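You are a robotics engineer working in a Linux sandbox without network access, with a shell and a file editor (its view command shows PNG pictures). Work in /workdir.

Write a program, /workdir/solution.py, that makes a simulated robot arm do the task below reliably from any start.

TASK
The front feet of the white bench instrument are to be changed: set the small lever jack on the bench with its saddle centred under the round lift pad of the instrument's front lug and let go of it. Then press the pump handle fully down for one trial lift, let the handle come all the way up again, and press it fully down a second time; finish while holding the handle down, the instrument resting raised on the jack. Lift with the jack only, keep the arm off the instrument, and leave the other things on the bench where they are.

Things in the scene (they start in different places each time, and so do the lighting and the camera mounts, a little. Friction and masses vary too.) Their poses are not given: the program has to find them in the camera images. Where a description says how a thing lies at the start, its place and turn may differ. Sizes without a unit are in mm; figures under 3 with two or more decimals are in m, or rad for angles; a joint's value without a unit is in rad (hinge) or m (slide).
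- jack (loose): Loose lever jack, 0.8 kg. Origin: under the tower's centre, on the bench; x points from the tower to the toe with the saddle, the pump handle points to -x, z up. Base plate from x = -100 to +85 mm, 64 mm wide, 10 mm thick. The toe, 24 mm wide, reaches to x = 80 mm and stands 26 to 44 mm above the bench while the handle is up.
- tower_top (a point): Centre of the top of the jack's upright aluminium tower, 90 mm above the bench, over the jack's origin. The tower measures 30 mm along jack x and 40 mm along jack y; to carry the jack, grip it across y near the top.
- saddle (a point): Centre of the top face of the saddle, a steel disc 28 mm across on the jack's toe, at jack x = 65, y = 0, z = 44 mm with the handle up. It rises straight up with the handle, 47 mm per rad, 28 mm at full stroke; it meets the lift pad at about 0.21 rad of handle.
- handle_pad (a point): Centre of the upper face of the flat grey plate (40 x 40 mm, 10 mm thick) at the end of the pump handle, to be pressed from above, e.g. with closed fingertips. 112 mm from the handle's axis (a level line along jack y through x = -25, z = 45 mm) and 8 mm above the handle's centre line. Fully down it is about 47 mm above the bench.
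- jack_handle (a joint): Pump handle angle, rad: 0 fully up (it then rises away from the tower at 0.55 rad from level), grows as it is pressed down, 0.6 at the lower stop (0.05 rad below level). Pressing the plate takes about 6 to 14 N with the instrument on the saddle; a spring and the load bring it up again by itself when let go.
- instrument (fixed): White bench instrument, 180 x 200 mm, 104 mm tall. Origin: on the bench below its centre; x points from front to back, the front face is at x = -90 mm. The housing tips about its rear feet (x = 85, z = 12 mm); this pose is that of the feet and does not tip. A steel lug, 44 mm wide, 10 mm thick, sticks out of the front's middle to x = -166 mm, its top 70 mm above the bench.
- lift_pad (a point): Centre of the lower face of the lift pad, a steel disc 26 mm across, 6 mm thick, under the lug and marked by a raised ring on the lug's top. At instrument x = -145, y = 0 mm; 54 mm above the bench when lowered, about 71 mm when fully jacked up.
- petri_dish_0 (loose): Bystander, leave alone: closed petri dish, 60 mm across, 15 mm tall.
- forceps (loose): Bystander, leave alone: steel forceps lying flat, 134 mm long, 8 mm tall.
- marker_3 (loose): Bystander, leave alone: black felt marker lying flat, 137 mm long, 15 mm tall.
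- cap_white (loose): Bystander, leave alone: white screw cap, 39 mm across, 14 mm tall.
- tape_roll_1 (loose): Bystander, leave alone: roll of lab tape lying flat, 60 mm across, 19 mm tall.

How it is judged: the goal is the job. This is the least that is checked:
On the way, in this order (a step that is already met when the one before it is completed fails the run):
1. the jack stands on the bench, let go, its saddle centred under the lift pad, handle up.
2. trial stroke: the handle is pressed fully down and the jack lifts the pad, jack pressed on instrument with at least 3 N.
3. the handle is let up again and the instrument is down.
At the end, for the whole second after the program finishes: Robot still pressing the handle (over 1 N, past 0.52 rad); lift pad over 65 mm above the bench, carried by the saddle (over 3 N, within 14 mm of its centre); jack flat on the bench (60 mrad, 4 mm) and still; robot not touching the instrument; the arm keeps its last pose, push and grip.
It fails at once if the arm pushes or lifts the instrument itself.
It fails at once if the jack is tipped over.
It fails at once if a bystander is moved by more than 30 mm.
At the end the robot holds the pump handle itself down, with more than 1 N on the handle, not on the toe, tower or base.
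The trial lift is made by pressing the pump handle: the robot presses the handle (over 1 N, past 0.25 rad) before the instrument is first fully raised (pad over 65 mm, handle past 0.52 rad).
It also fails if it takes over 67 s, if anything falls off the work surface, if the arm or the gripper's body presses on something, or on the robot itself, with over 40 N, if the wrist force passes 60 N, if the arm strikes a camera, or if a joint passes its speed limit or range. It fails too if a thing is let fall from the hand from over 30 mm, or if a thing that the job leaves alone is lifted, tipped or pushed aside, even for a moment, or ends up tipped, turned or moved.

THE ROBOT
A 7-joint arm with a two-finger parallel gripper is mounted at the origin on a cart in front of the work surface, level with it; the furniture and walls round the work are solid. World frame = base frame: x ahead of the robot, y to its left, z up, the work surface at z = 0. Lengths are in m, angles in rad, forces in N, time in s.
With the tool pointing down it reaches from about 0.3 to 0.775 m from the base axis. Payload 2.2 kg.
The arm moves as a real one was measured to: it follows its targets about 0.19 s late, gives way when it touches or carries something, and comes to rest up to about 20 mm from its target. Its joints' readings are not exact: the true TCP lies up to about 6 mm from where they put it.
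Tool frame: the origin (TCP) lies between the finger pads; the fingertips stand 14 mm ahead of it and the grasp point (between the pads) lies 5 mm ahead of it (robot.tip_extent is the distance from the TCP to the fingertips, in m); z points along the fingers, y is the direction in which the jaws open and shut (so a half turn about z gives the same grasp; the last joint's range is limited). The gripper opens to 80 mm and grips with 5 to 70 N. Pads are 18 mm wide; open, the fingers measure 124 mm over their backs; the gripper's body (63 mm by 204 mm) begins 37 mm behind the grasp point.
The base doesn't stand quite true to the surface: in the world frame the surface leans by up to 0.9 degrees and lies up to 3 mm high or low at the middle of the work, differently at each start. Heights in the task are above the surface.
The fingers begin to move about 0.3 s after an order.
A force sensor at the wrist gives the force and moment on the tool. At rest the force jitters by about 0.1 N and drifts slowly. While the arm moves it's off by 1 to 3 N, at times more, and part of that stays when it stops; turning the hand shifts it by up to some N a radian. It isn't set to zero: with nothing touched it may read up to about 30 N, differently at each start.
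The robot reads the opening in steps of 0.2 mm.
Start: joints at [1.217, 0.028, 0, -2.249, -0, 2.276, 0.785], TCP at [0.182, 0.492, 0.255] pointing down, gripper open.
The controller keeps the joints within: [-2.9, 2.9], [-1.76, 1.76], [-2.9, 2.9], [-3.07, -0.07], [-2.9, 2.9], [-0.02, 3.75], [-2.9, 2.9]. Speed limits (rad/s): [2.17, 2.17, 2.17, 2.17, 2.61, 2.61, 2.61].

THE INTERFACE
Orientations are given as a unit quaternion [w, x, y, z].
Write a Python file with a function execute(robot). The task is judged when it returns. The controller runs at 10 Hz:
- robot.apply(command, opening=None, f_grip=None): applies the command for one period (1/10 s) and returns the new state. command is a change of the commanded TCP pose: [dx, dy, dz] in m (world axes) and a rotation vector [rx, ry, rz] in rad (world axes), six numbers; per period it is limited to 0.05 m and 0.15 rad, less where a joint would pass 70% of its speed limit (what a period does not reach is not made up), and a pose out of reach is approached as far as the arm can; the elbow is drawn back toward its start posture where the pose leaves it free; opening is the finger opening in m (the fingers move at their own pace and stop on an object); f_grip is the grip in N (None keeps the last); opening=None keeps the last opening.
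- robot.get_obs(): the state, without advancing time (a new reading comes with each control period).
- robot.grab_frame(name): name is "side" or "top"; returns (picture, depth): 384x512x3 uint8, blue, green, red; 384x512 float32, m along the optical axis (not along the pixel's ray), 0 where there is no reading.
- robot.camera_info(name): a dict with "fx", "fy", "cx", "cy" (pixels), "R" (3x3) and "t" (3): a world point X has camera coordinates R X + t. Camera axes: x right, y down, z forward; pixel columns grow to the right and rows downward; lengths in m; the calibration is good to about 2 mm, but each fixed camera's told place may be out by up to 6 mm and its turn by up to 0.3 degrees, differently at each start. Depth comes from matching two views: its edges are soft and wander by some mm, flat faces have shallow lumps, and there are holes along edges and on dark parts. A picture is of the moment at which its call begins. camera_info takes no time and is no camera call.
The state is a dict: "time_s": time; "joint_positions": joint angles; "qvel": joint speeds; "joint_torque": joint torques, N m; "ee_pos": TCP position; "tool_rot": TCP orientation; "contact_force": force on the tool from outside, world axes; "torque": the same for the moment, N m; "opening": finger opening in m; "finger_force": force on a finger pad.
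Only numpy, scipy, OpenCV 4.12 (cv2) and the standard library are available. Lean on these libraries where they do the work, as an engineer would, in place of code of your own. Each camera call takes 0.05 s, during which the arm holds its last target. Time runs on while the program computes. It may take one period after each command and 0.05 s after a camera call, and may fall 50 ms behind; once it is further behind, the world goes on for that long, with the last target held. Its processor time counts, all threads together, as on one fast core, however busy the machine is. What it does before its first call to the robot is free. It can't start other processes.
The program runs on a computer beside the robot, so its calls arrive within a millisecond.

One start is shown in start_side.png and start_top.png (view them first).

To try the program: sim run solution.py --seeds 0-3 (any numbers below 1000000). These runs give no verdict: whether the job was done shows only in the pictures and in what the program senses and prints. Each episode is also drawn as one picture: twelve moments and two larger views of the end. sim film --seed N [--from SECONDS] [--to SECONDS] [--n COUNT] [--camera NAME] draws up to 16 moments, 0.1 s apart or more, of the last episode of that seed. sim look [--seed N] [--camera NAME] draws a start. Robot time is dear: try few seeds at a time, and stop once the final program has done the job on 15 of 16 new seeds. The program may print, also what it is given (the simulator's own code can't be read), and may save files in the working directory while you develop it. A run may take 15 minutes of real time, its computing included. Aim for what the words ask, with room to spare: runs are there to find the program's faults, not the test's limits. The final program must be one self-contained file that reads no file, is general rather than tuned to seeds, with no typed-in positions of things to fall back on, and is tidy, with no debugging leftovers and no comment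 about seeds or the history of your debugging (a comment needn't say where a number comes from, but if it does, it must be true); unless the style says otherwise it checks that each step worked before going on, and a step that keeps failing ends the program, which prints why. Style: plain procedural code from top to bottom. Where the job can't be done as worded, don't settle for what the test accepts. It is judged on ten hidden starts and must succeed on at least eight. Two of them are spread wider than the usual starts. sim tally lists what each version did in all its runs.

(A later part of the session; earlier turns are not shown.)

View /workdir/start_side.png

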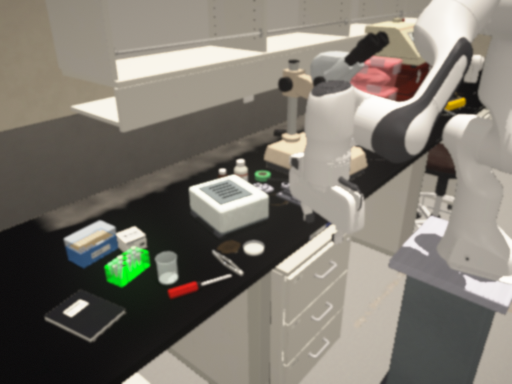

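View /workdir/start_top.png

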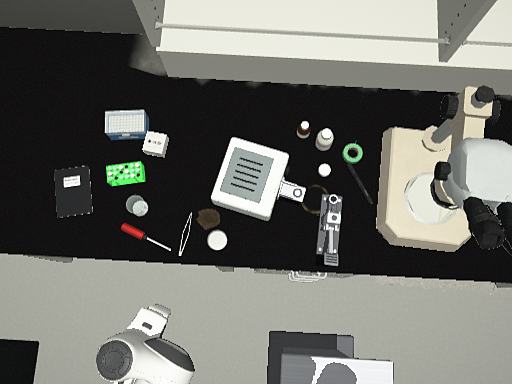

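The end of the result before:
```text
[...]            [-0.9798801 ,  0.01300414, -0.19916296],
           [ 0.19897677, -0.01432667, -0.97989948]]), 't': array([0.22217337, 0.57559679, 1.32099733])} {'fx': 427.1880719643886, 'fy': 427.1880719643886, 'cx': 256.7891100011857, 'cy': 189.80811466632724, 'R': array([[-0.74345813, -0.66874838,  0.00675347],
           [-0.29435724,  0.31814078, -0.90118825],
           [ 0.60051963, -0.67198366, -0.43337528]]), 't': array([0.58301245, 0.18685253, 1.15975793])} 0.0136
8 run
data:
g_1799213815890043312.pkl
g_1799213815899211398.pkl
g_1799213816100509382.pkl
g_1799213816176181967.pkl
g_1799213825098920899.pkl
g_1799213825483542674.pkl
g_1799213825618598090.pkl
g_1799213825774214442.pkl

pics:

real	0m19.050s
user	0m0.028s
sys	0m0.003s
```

```bash
cd /workdir; cat > v.py <<'E'
import numpy as np,cv2,pickle,glob
fs=sorted(glob.glob('data/g_*.pkl'))
ims=[];hs=[];ss=[]
def cloud(dep,I):
    v,u=np.mgrid[:384,:512]
    P=np.stack([(u-I['cx'])/I['fx']*dep,(v-I['cy'])/I['fy']*dep,dep],-1)
    return (P-I['t'])@I['R']
for f in fs:
    d=pickle.load(open(f,'rb'));I=d['top_info']
    print(f,-I['R'].T@I['t'],-d['side_info']['R'].T@d['side_info']['t'])
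    im,dep=d['top'][0]
    W=cloud(dep,I)
    h=cv2.applyColorMap(np.clip((W[...,2]+.02)/.14*255,0,255).astype(np.uint8),cv2.COLORMAP_TURBO);h[dep==0]=0
    c=lambda a:cv2.resize(a[110:290,180:420],None,fx=2,fy=2,interpolation=cv2.INTER_CUBIC)
    ims.append(c(im));hs.append(c(h));ss.append(d['side'][0][0])
g=lambda L:np.vstack([np.hstack(L[i:i+4]) for i in (0,4)])
cv2.imwrite('a.png',np.vstack([g(ims),g(hs)]));cv2.imwrite('b.png',g(ss))
E
python3 v.py
```

View /workdir/a.png

View /workdir/b.png

```text
data/g_1799213815890043312.pkl [0.31379343 0.24063814 1.41757451] [-0.20496667  1.13127028  0.67662941]
data/g_1799213815899211398.pkl [0.29341798 0.2276523  1.42748773] [-0.21558549  1.13145184  0.67091016]
data/g_1799213816100509382.pkl [0.2956769  0.21928753 1.4376848 ] [-0.18429346  1.12966904  0.6912521 ]
data/g_1799213816176181967.pkl [0.33073639 0.24294173 1.41335508] [-0.17893647  1.14244897  0.69808188]
data/g_1799213825098920899.pkl [0.32780737 0.2437176  1.41211173] [-0.19241722  1.14498673  0.69743645]
data/g_1799213825483542674.pkl [0.29021269 0.22165861 1.43602401] [-0.17641322  1.12291377  0.68616512]
data/g_1799213825618598090.pkl [0.3129926  0.21769167 1.44309491] [-0.1948307   1.13000676  0.70355421]
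data/g_1799213825774214442.pkl [0.3046331  0.23357213 1.40653807] [-0.20801065  1.10978161  0.66706236]
```

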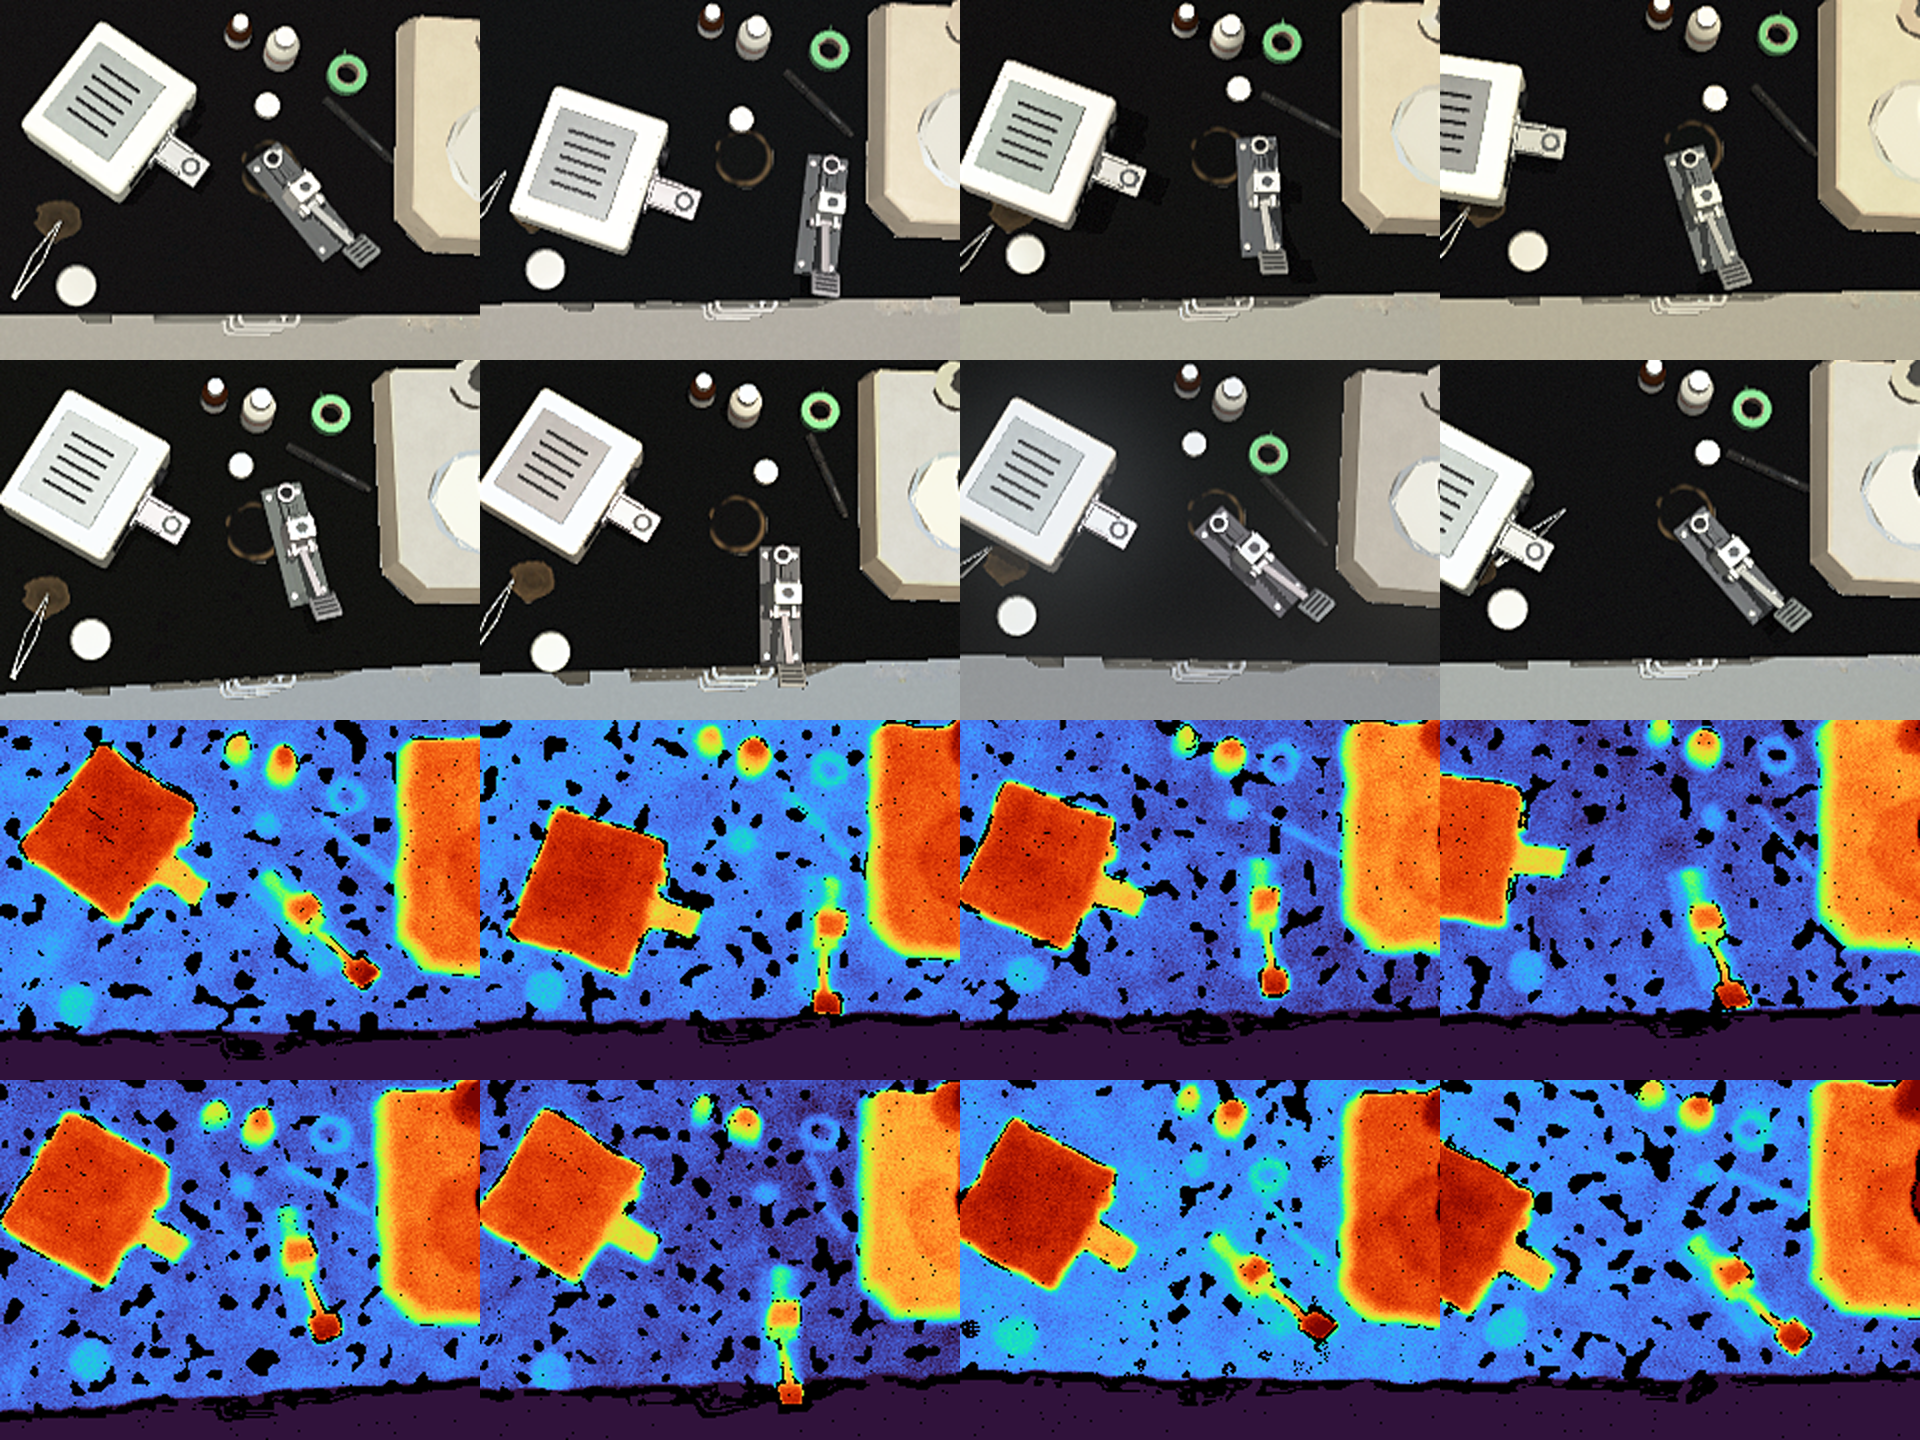

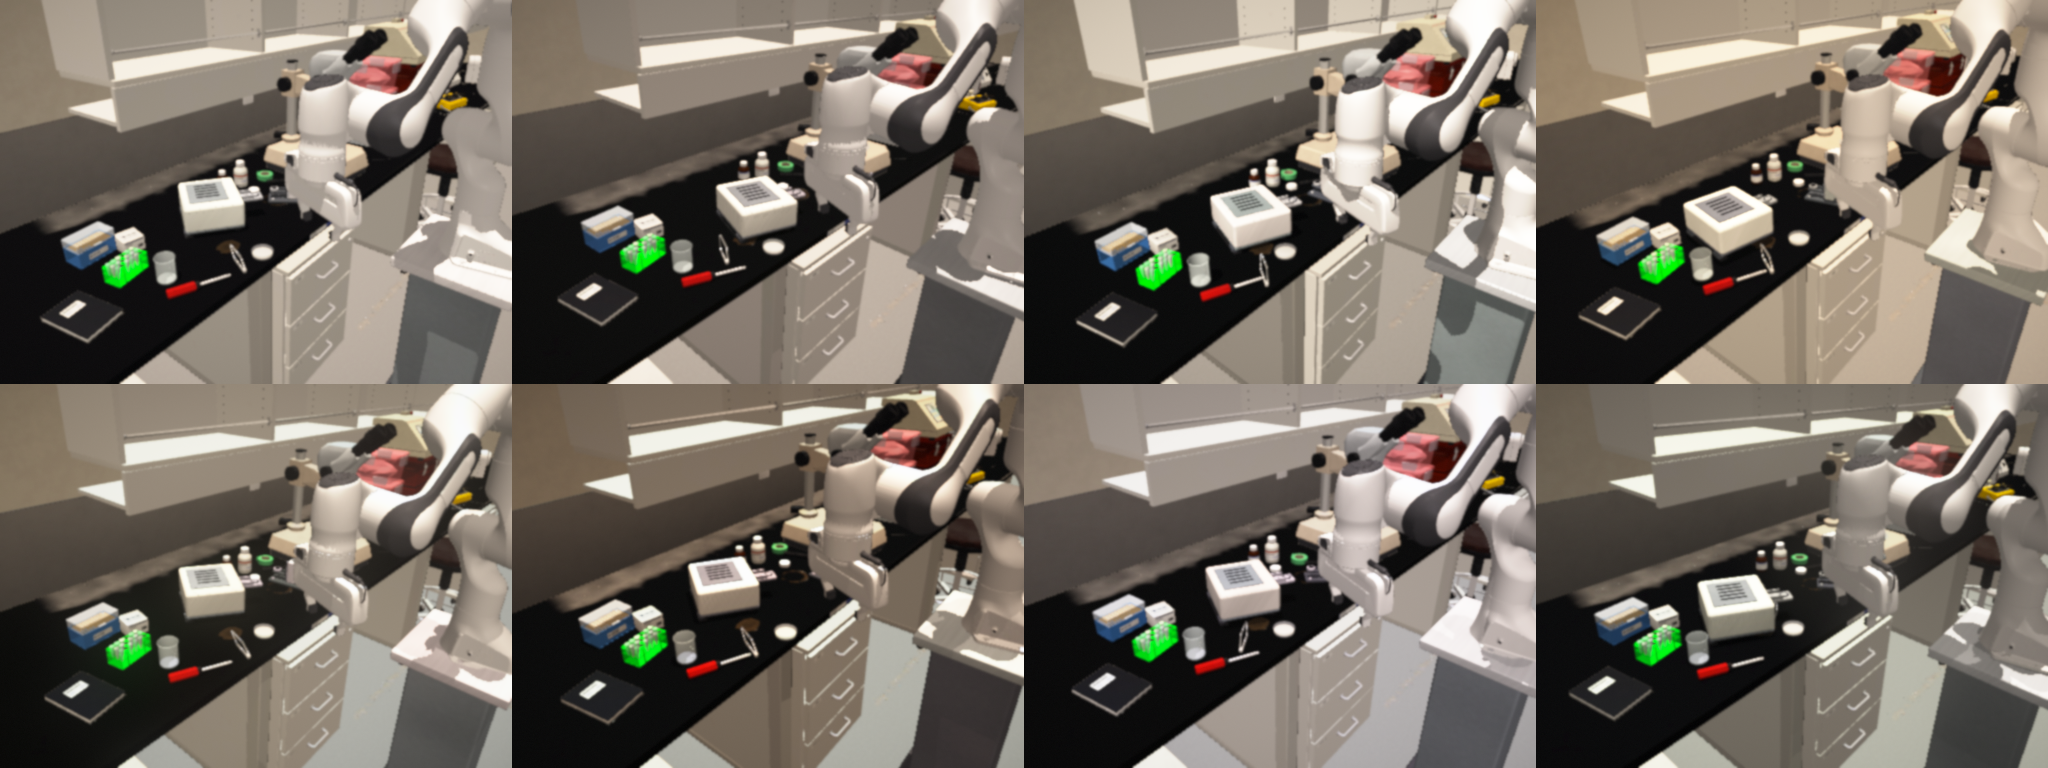

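```bash
cd /workdir; cat > v2.py <<'E'
import numpy as np,cv2,pickle,glob
from scipy import ndimage as ni
fs=sorted(glob.glob('data/g_*.pkl'))
def ortho(im,I,z,x0=.3,x1=.72,y0=-.15,y1=.45,r=.0007):
    X,Y=np.meshgrid(np.arange(x1,x0,-r),np.arange(y1,y0,-r),indexing='ij')
    P=np.stack([X,Y,0*X+z],-1)@I['R'].T+I['t']
    return cv2.remap(im,(P[...,0]/P[...,2]*I['fx']+I['cx']).astype('f4'),(P[...,1]/P[...,2]*I['fy']+I['cy']).astype('f4'),cv2.INTER_CUBIC)
L=[]
for k in (7,0,2,5):
    d=pickle.load(open(fs[k],'rb'))
    im=np.mean([f[0] for f in d['top']],0).astype(np.uint8)
    L.append(ortho(im,d['top_info'],.05))
    D=np.array([f[1] for f in d['top']]);m=(D>0).all(0)
    print(D.std(0)[m].mean(), (D>0).any(0).mean(), m.mean(), np.std([f[0] for f in d['top']],0).mean())
cv2.imwrite('a.png',np.vstack([np.hstack(L[:2]),np.hstack(L[2:])]))
E
python3 v2.py; sim look --seed 3 --camera top; sim look --seed 3; sim look --camera foo; ls pics
```

View /workdir/a.png

```text
0.0034873516 0.9808400472005209 0.7637888590494791 0.9773456185884903
0.0034869954 0.9823811848958334 0.7695159912109375 0.9388983749610209
0.0035812017 0.9806620279947916 0.7710011800130209 0.992412190224385
0.0035827397 0.9819437662760416 0.7680511474609375 0.965564206107604
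picture: /workdir/pics/look_1.png
picture: /workdir/pics/look_2.png
look_1.png
look_2.png
refused: cameras: side, top
```

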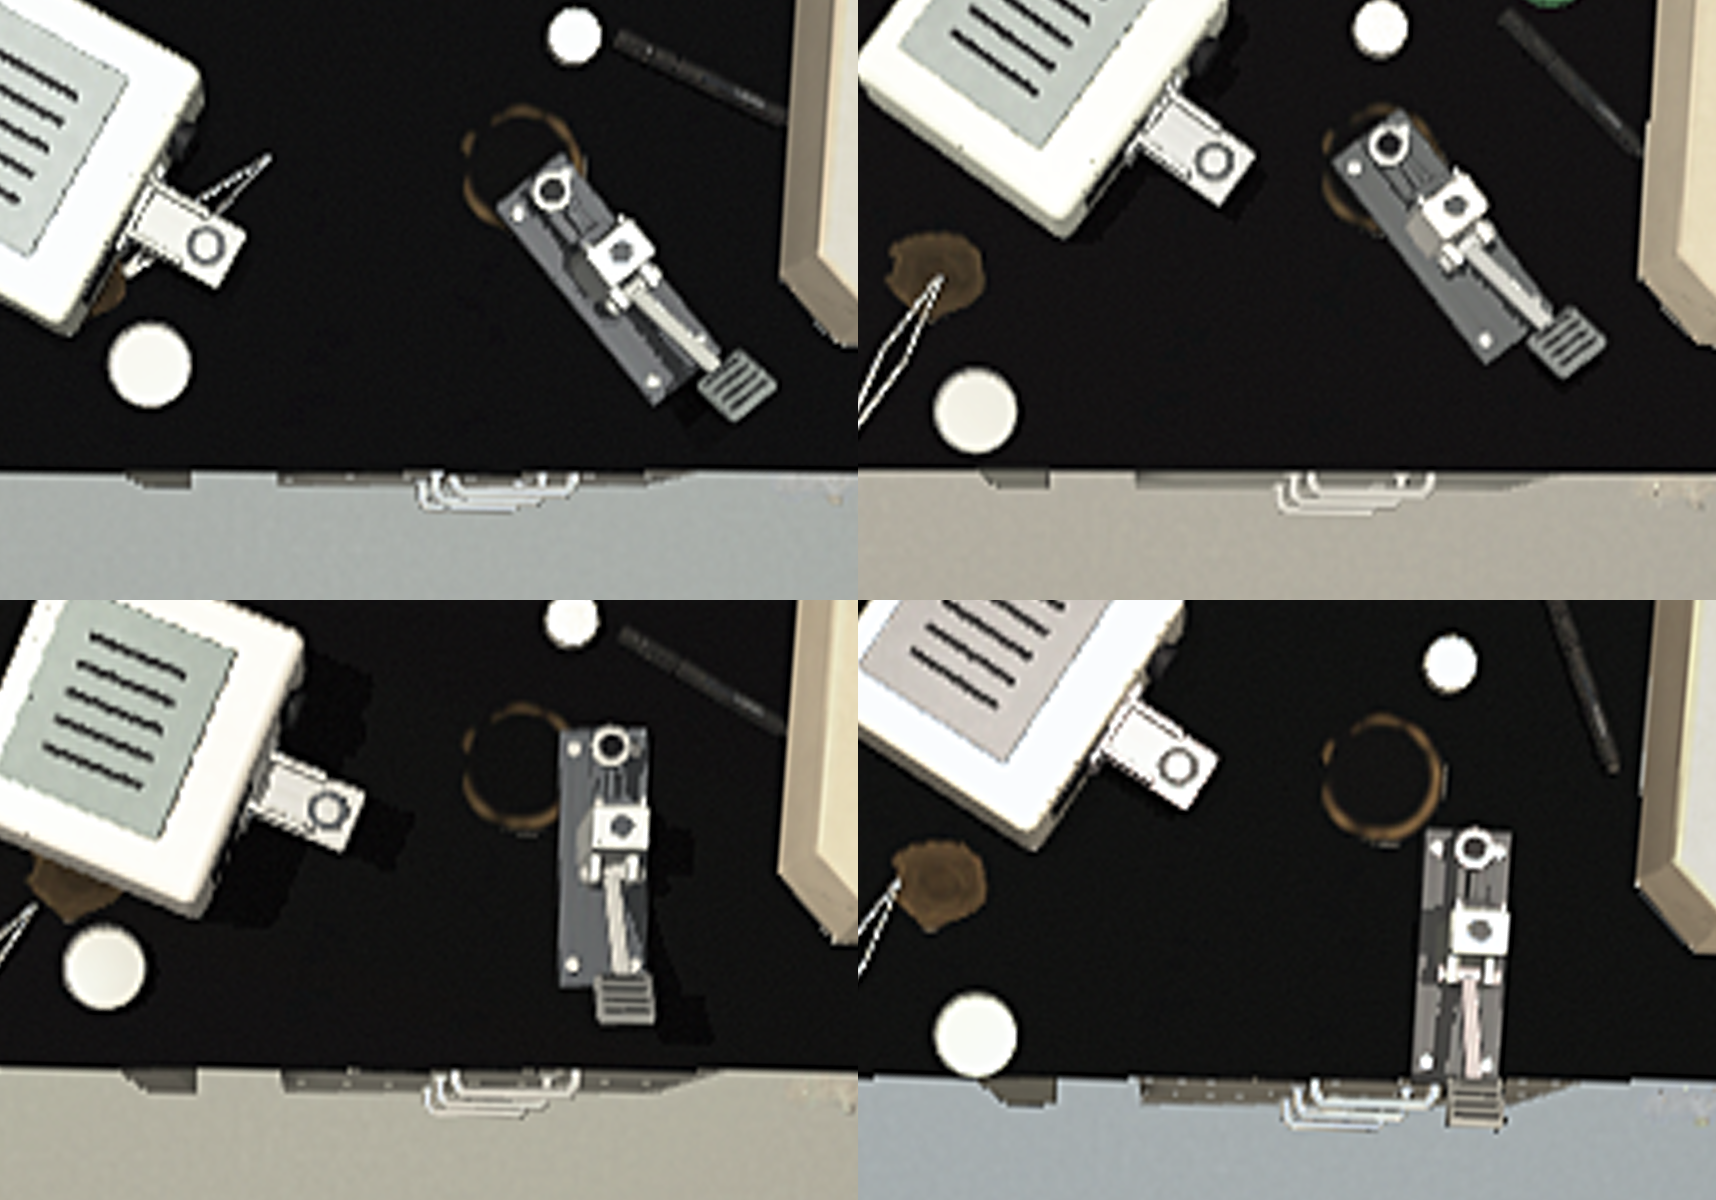

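```bash
cd /workdir; cat > per.py <<'E'
import numpy as np, cv2
from scipy import ndimage, optimize
from scipy.spatial.transform import Rotation

CELL = 0.004
MAP_LOW = np.array([0.25, -0.45])
MAP_SHAPE = (150, 290)

def turn(yaw):
    c, s = np.cos(yaw), np.sin(yaw)
    return np.array([[c, -s, 0], [s, c, 0], [0, 0, 1.0]])

def place(pose, points):
    return np.asarray(points, float) @ turn(pose[2]).T + [pose[0], pose[1], 0]

def merge(frames):
    grey = np.mean([cv2.cvtColor(f[0], cv2.COLOR_BGR2GRAY) for f in frames], axis=0).astype(np.float32)
    d = np.array([f[1] for f in frames])
    n = (d > 0).sum(0)
    return grey, d.sum(0) / np.maximum(n, 1)

def cloud(cam, depth):
    v, u = np.nonzero(depth)
    z = depth[v, u]
    p = np.column_stack([(u - cam["cx"]) / cam["fx"] * z, (v - cam["cy"]) / cam["fy"] * z, z])
    return (p - cam["t"]) @ cam["R"]

def project(cam, p):
    p = p @ cam["R"].T + cam["t"]
    return p[..., 0] / p[..., 2] * cam["fx"] + cam["cx"], p[..., 1] / p[..., 2] * cam["fy"] + cam["cy"]

def find_bench(p):
    p = p[(p[:, 0] > 0.35) & (p[:, 0] < 0.85) & (p[:, 1]>-.3)&(p[:,1] < 0.7) & (np.abs(p[:, 2]) < 0.03)]
    a = np.column_stack([p[:, :2], np.ones(len(p))])
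    keep = np.ones(len(p), bool)
    for band in (0.012, 0.007, 0.005, 0.004,0.004):
        k = np.linalg.lstsq(a[keep], p[keep, 2], rcond=None)[0]
        keep = np.abs(a @ k - p[:, 2]) < band
    n = np.array([-k[0], -k[1], 1]); n /= np.linalg.norm(n)
    ax = np.cross([0, 0, 1], n)
    return Rotation.from_rotvec(ax).as_matrix(), np.array([0, 0, k[2]])

def height_map(p):
    ij = np.round((p[:, :2] - MAP_LOW) / CELL).astype(int)
    ok = ((ij >= 0) & (ij < MAP_SHAPE)).all(1)
    h = np.full(MAP_SHAPE, -1, np.float32)
    np.maximum.at(h, tuple(ij[ok].T), np.maximum(p[ok, 2], -0.0).astype(np.float32))
    near = ndimage.distance_transform_edt(h < 0, return_distances=False, return_indices=True)
    return h[tuple(near)]

JACK_BOXES = [(-.100,.085,.032,.010),(.015,.080,.012,.042),(-.04,-.015,.018,.056),(-.07,-.04,.006,.07),(-.10,-.07,.006,.09),(-.015,.015,.02,.09),(-.134,-.10,.02,.11)]
INST_BOXES = [(-.166,-.09,.022,.07),(-.09,.09,.10,.104)]

def find_shape(h, boxes, step=6):
    b=np.array(boxes)
    n = int(np.hypot(np.abs(b[:,:2]).max(),0.03)/CELL)+5
    g = np.mgrid[-n:n+1,-n:n+1]*CELL
    hp = cv2.copyMakeBorder(np.minimum(h,.16),n,n,n,n,cv2.BORDER_CONSTANT,value=0)
    best=(np.inf,None)
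    for yaw in np.radians(np.arange(-180,180,step)):
        x=g[0]*np.cos(yaw)+g[1]*np.sin(yaw); y=-g[0]*np.sin(yaw)+g[1]*np.cos(yaw)
        t=np.zeros(x.shape,np.float32); m=np.zeros(x.shape,np.float32)
        for x0,x1,w,z in boxes:
            t[(x>=x0)&(x<=x1)&(abs(y)<=w)]=z
            m[(x>=x0-.016)&(x<=x1+.016)&(abs(y)<=w+.016)]=1
        e=cv2.matchTemplate(hp,t,cv2.TM_SQDIFF,mask=m)/m.sum()
        v,_,(j,i),_=cv2.minMaxLoc(e)
        if v<best[0]: best=(v,np.array([*(MAP_LOW+CELL*np.array([i,j])),yaw]))
    return best[1],np.sqrt(best[0])
E
cat > v3.py <<'E'
from per import *
import pickle,glob,time
fs=sorted(glob.glob('data/g_*.pkl'))
def rect(g,cam,pose,z,x0,x1,w,r=.0005):
    X,Y=np.meshgrid(np.arange(x0,x1,r),np.arange(w,-w,-r))
    u,v=project(cam,place(pose,np.stack([X,Y,0*X+z],-1)))
    return cv2.remap(g,u.astype('f4'),v.astype('f4'),cv2.INTER_CUBIC)
if __name__=='__main__':
  rows=[]
  for f in fs:
    d=pickle.load(open(f,'rb'));cam=d['top_info'];t0=time.process_time()
    g,dep=merge(d['top']);R,o=find_bench(cloud(cam,dep))
    cam=dict(cam,R=cam['R']@R,t=cam['t']+cam['R']@o)
    P=cloud(cam,dep);h=height_map(P)
    j,e=find_shape(h,JACK_BOXES);i,e2=find_shape(h,INST_BOXES)
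    print(np.round(R[:,2],4),np.round(o+R@[.5,.15,0],4),j.round(3),round(e,4),i.round(3),round(e2,4),time.process_time()-t0)
    rows.append(np.hstack([rect(g,cam,j,z,-.15,.1,.05) for z in (.01,.09)]+[rect(g,cam,i,.07,-.2,-.05,.05),rect(g,cam,i,.0,-.2,-.05,.05)]))
  cv2.imwrite('a.png',np.vstack(rows))
  hh=cv2.applyColorMap(np.clip(h/.6*255,0,255).astype('u1'),cv2.COLORMAP_TURBO)[::-1,::-1]
  cv2.imwrite('b.png',cv2.resize(hh,None,fx=4,fy=4))
  for z in (.06,.1,.115,.15,.2,.3,.4,.5):
    q=P[(P[:,2]>z)&(P[:,1]<-.05)&(P[:,0]>.3)&(P[:,0]<.7)]; print(z,len(q) and (np.sort(q[:,1])[-10],q[:,0].min()))
  q=P[(P[:,2]>.2)&(P[:,1]>-.05)&(P[:,0]>.5)];print(q.min(0),q.max(0))
E
python3 v3.py
```

View /workdir/a.png

View /workdir/b.png

```text
[-0.0017 -0.0084  1.    ] [0.5    0.15   0.0009] [0.566 0.038 0.733] 0.0209 [0.686 0.318 0.942] 0.0256 0.970333795
[-0.0134 -0.0015  0.9999] [0.5   0.15  0.001] [ 0.526 -0.042 -0.105] 0.0175 [0.578 0.306 1.257] 0.0222 1.009948528
[-0.0065 -0.0127  0.9999] [ 0.5     0.15   -0.0052] [0.554 0.018 0.   ] 0.0178 [0.626 0.358 1.152] 0.0256 0.954598721
[ 0.0132 -0.0018  0.9999] [ 0.5     0.15   -0.0045] [0.522 0.074 0.209] 0.0182 [0.634 0.446 1.361] 0.0268 0.9687365649999995
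[0.0104 0.0024 0.9999] [ 0.5     0.15   -0.0015] [0.582 0.022 0.209] 0.018 [0.686 0.33  1.047] 0.0276 0.9661843700000006
[ 0.0018 -0.0121  0.9999] [ 0.5     0.15   -0.0075] [0.486 0.022 0.   ] 0.0187 [0.678 0.35  1.047] 0.0268 0.9678700419999995
[7.4e-03 8.0e-04 1.0e+00] [0.5    0.15   0.0071] [0.546 0.026 0.838] 0.0188 [0.642 0.354 1.047] 0.0242 0.937760012
[-0.0139 -0.013   0.9998] [4.999e-01 1.499e-01 3.000e-04] [0.534 0.022 0.733] 0.0219 [0.618 0.43  1.047] 0.0251 0.931971506
0.06 (np.float64(-0.05125479889273043), np.float64(0.42336552575552155))
0.1 (np.float64(-0.05150535087869039), np.float64(0.42442947947814175))
0.115 (np.float64(-0.061456803552082814), np.float64(0.4254467592593169))
0.15 (np.float64(-0.15582506766772106), np.float64(0.4254467592593169))
0.2 (np.float64(-0.15582506766772106), np.float64(0.4254467592593169))
0.3 (np.float64(-0.15582506766772106), np.float64(0.4254467592593169))
0.4 (np.float64(-0.16822791836187304), np.float64(0.4254467592593169))
0.5 (np.float64(-0.17417764975770045), np.float64(0.4254467592593169))
[ 0.83240091 -0.04998721  0.2004725 ] [1.0982577  0.63825046 0.60703555]
[ WARN:0@5.485] global loadsave.cpp:1063 imwrite_ Unsupported depth image for selected encoder is fallbacked to CV_8U.
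```

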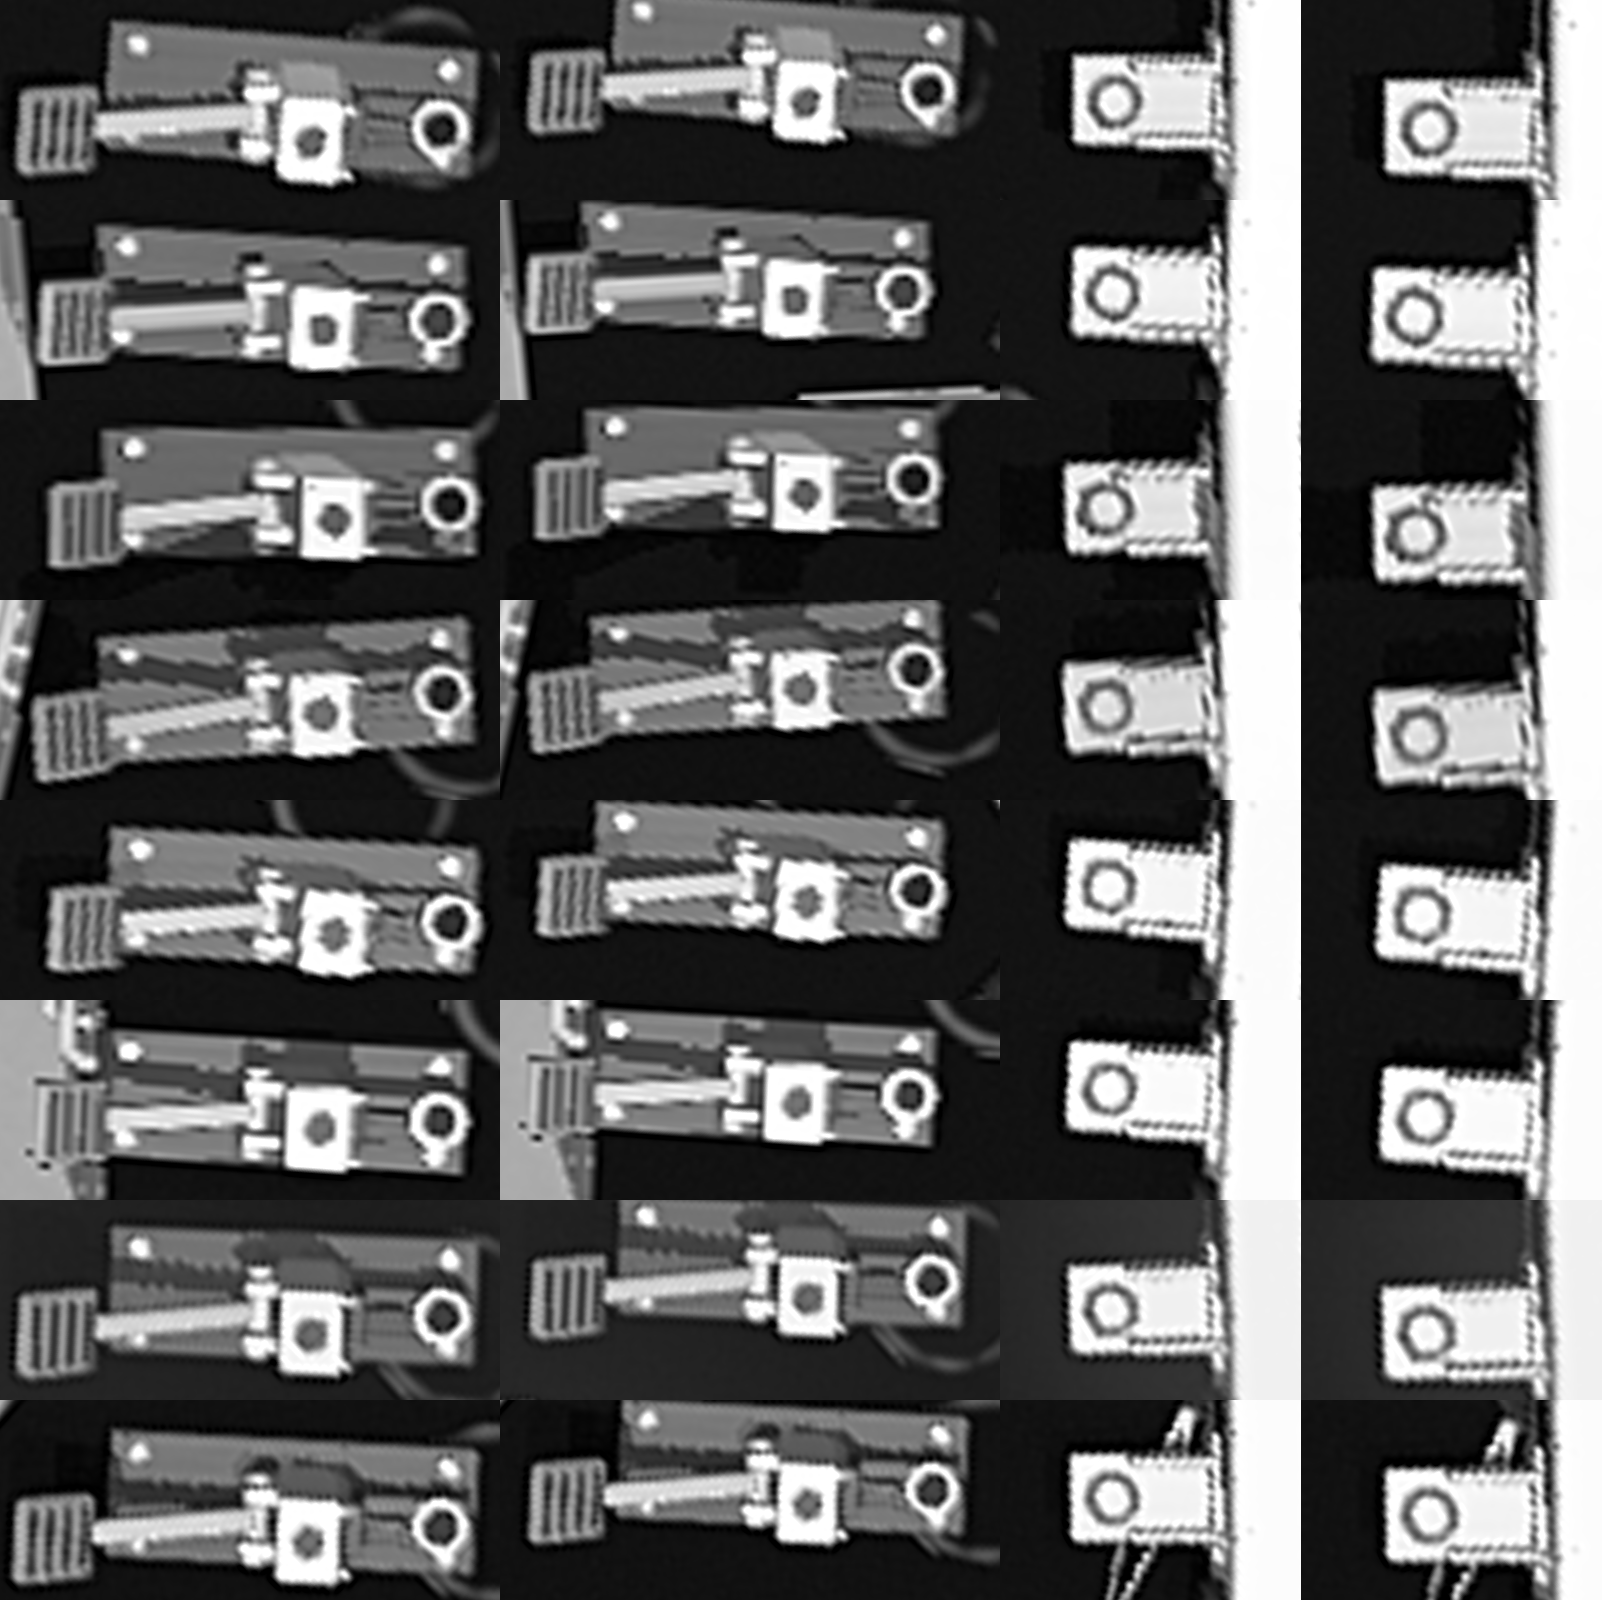

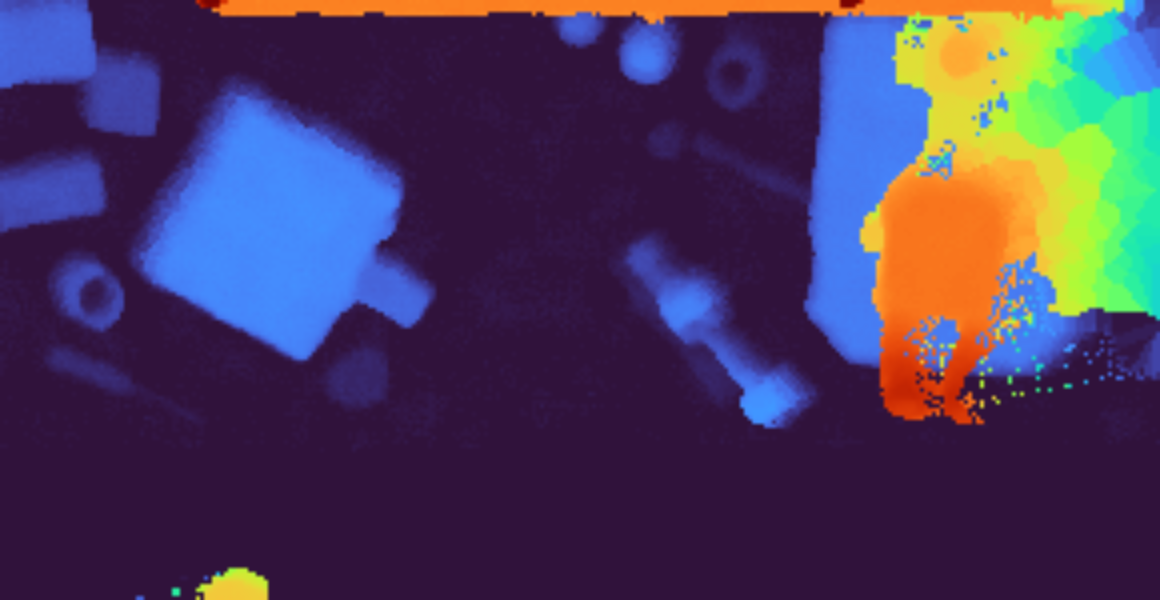

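```bash
cd /workdir; cat >> per.py <<'E'

def grid(x0,x1,y0,y1,step=0.0015):
    x,y=np.meshgrid(np.linspace(x0,x1,int(round((x1-x0)/step))+1),np.linspace(y0,y1,int(round((y1-y0)/step))+1))
    return x.ravel(),y.ravel()
def inside(d):
    return np.clip(0.5-d/0.003,0,1)
def patch(x,y,z,shade):
    shade=shade-shade.mean()
    return np.column_stack([x,y,z+0*x]),shade/np.linalg.norm(shade)
def on_handle(along,above,angle=0.0):
    e=0.55-angle
    return -0.025-along*np.cos(e)+above*np.sin(e),0.045+along*np.sin(e)+above*np.cos(e)
def patches():
    x,y=grid(-.013,.013,-.018,.018)
    tower=patch(x,y,.09,1-inside(np.hypot(x,y)-.0075))
    x,y=grid(-.017,.017,-.017,.017);r=np.hypot(x,y);k=r<.0165;x,y,r=x[k],y[k],r[k]
    saddle=patch(x+.065,y,.044,inside(r-.014)-inside(r-.009))
    a,y=grid(.098,.137,-.026,.026);x,z=on_handle(a,.008)
    plate=patch(x,y,z,inside(np.maximum(abs(y)-.02,a-.132)))
    a,y=grid(.03,.08,-.01,.01);x,z=on_handle(a,.004)
    bar=patch(x,y,z,inside(abs(y)-.006))
    x,y=grid(-.018,.018,-.018,.018);r=np.hypot(x,y);k=r<.018;x,y,r=x[k],y[k],r[k]
    ring=patch(x-.145,y,.071,inside(r-.010)-inside(r-.014))
    x,y=grid(-.172,-.135,-.028,.028);k=np.hypot(x+.145,y)>.017;x,y=x[k],y[k]
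    lug=patch(x,y,.07,inside(np.maximum(abs(y)-.022,-.166-x)))
    x,y=grid(-.08,.08,-.11,.11,.002);k=abs(y)>.088;x,y=x[k],y[k]
    sides=patch(x,y,.098,inside(abs(y)-.1))
    return dict(tower=tower,saddle=saddle,plate=plate,bar=bar,ring=ring,lug=lug,sides=sides)
PT=patches()
def match(grey,cam,poses,pats,lift=0):
    poses=np.atleast_2d(poses);c,s=np.cos(poses[:,2:3]),np.sin(poses[:,2:3]);out=[]
    for p,t in pats:
        w=np.stack([poses[:,:1]+c*p[:,0]-s*p[:,1],poses[:,1:2]+s*p[:,0]+c*p[:,1],p[:,2]+lift+0*c],-1)
        g=ndimage.map_coordinates(grey,project(cam,w)[::-1],order=1)
        g=g-g.mean(1,keepdims=True)
        out.append(g@t/np.sqrt((g*g).sum(1)+25*len(t)))
    return np.array(out).T
def refine(grey,cam,pose,pats,lift=0,reach=.009):
    d=np.arange(-reach,reach+1e-6,.003)
    c=pose+np.array(np.meshgrid(d,d,[-.06,-.03,0,.03,.06])).reshape(3,-1).T
    p=c[match(grey,cam,c,pats,lift).sum(1).argmax()]
    r=optimize.minimize(lambda q:-match(grey,cam,q,pats,lift).sum(),p,method='Nelder-Mead',options=dict(initial_simplex=p+np.vstack([np.zeros(3),np.diag([.002,.002,.02])]),xatol=1e-4,fatol=1e-3))
    return r.x,match(grey,cam,r.x,pats,lift)[0]
JP=[PT[k] for k in ('tower','saddle','plate','bar')]
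IP=[PT[k] for k in ('ring','lug','sides')]
E
cat > v4.py <<'E'
from v3 import *
A=[]
for f in fs:
    d=pickle.load(open(f,'rb'));cam=d['top_info']
    g,dep=merge(d['top']);R,o=find_bench(cloud(cam,dep))
    cam=dict(cam,R=cam['R']@R,t=cam['t']+cam['R']@o)
    P=cloud(cam,dep);h=height_map(P)
    j0,e=find_shape(h,JACK_BOXES);i0,e2=find_shape(h,INST_BOXES);t0=time.process_time()
    j,s=refine(g,cam,j0,JP);i,s2=refine(g,cam,i0,IP,reach=.012)
    print((j-j0).round(4),s.round(2),(i-i0).round(4),s2.round(2),time.process_time()-t0)
    j2,_=refine(g,cam,j0,[JP[0],JP[2],JP[3]]);print('   no saddle',((place(j2,[.065,0,0])-place(j,[.065,0,0]))@turn(j[2])*1000).round(1))
    A.append(np.vstack([np.hstack([rect(g,cam,j,z,-.15,.1,.05,.0003125) for z in zz]) for zz in ((.011,.044),(.09,.11))]+[np.hstack([rect(g,cam,i,z,-.2,.05,.11,.0003125) for z in (.07,.104)])]))
cv2.imwrite('a.png',np.clip(np.mean(A,0),0,255).astype('u1'))
E
python3 v4.py
```

View /workdir/a.png

```text
[ 0.0021  0.0009 -0.0846] [0.92 0.87 0.77 0.93] [0.0001 0.0026 0.0122] [0.85 0.96 0.91] 0.20189615900000013
   no saddle [-0.4  0.2  0. ]
[-0.0037  0.0005 -0.0614] [0.88 0.88 0.69 0.87] [-0.0006  0.0016 -0.0185] [0.88 0.97 0.95] 0.17813479899999995
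   no saddle [-0.2  0.6  0. ]
[ 0.0014  0.0038 -0.0082] [0.92 0.9  0.67 0.94] [-0.0017 -0.0019  0.0342] [0.83 0.94 0.94] 0.16426707200000035
   no saddle [-0.6 -0.1  0. ]
[-0.001   0.0049  0.0532] [0.91 0.87 0.75 0.8 ] [-0.0035 -0.0015  0.0432] [0.86 0.97 0.92] 0.17081791699999993
   no saddle [-0.5  0.4  0. ]
[ 0.0029 -0.     -0.0586] [0.91 0.86 0.73 0.86] [ 0.0008 -0.0018 -0.0604] [0.88 0.97 0.95] 0.1896059120000002
   no saddle [-0.4  0.5  0. ]
[-0.002  -0.0018 -0.0489] [ 0.95  0.88 -0.24  0.8 ] [ 0.0008 -0.0012 -0.0504] [0.87 0.97 0.96] 0.1764743169999985
   no saddle [-0.1  1.1  0. ]
[ 0.0012  0.0036 -0.0376] [0.91 0.88 0.71 0.88] [-0.0019  0.0013  0.0465] [0.83 0.96 0.94] 0.18234773000000004
   no saddle [-0.5  0.1  0. ]
[ 0.0038  0.0006 -0.0536] [0.93 0.87 0.79 0.89] [-0.0028  0.0027  0.0181] [0.85 0.96 0.98] 0.19656852299999983
   no saddle [-0.3  0.4  0. ]
```

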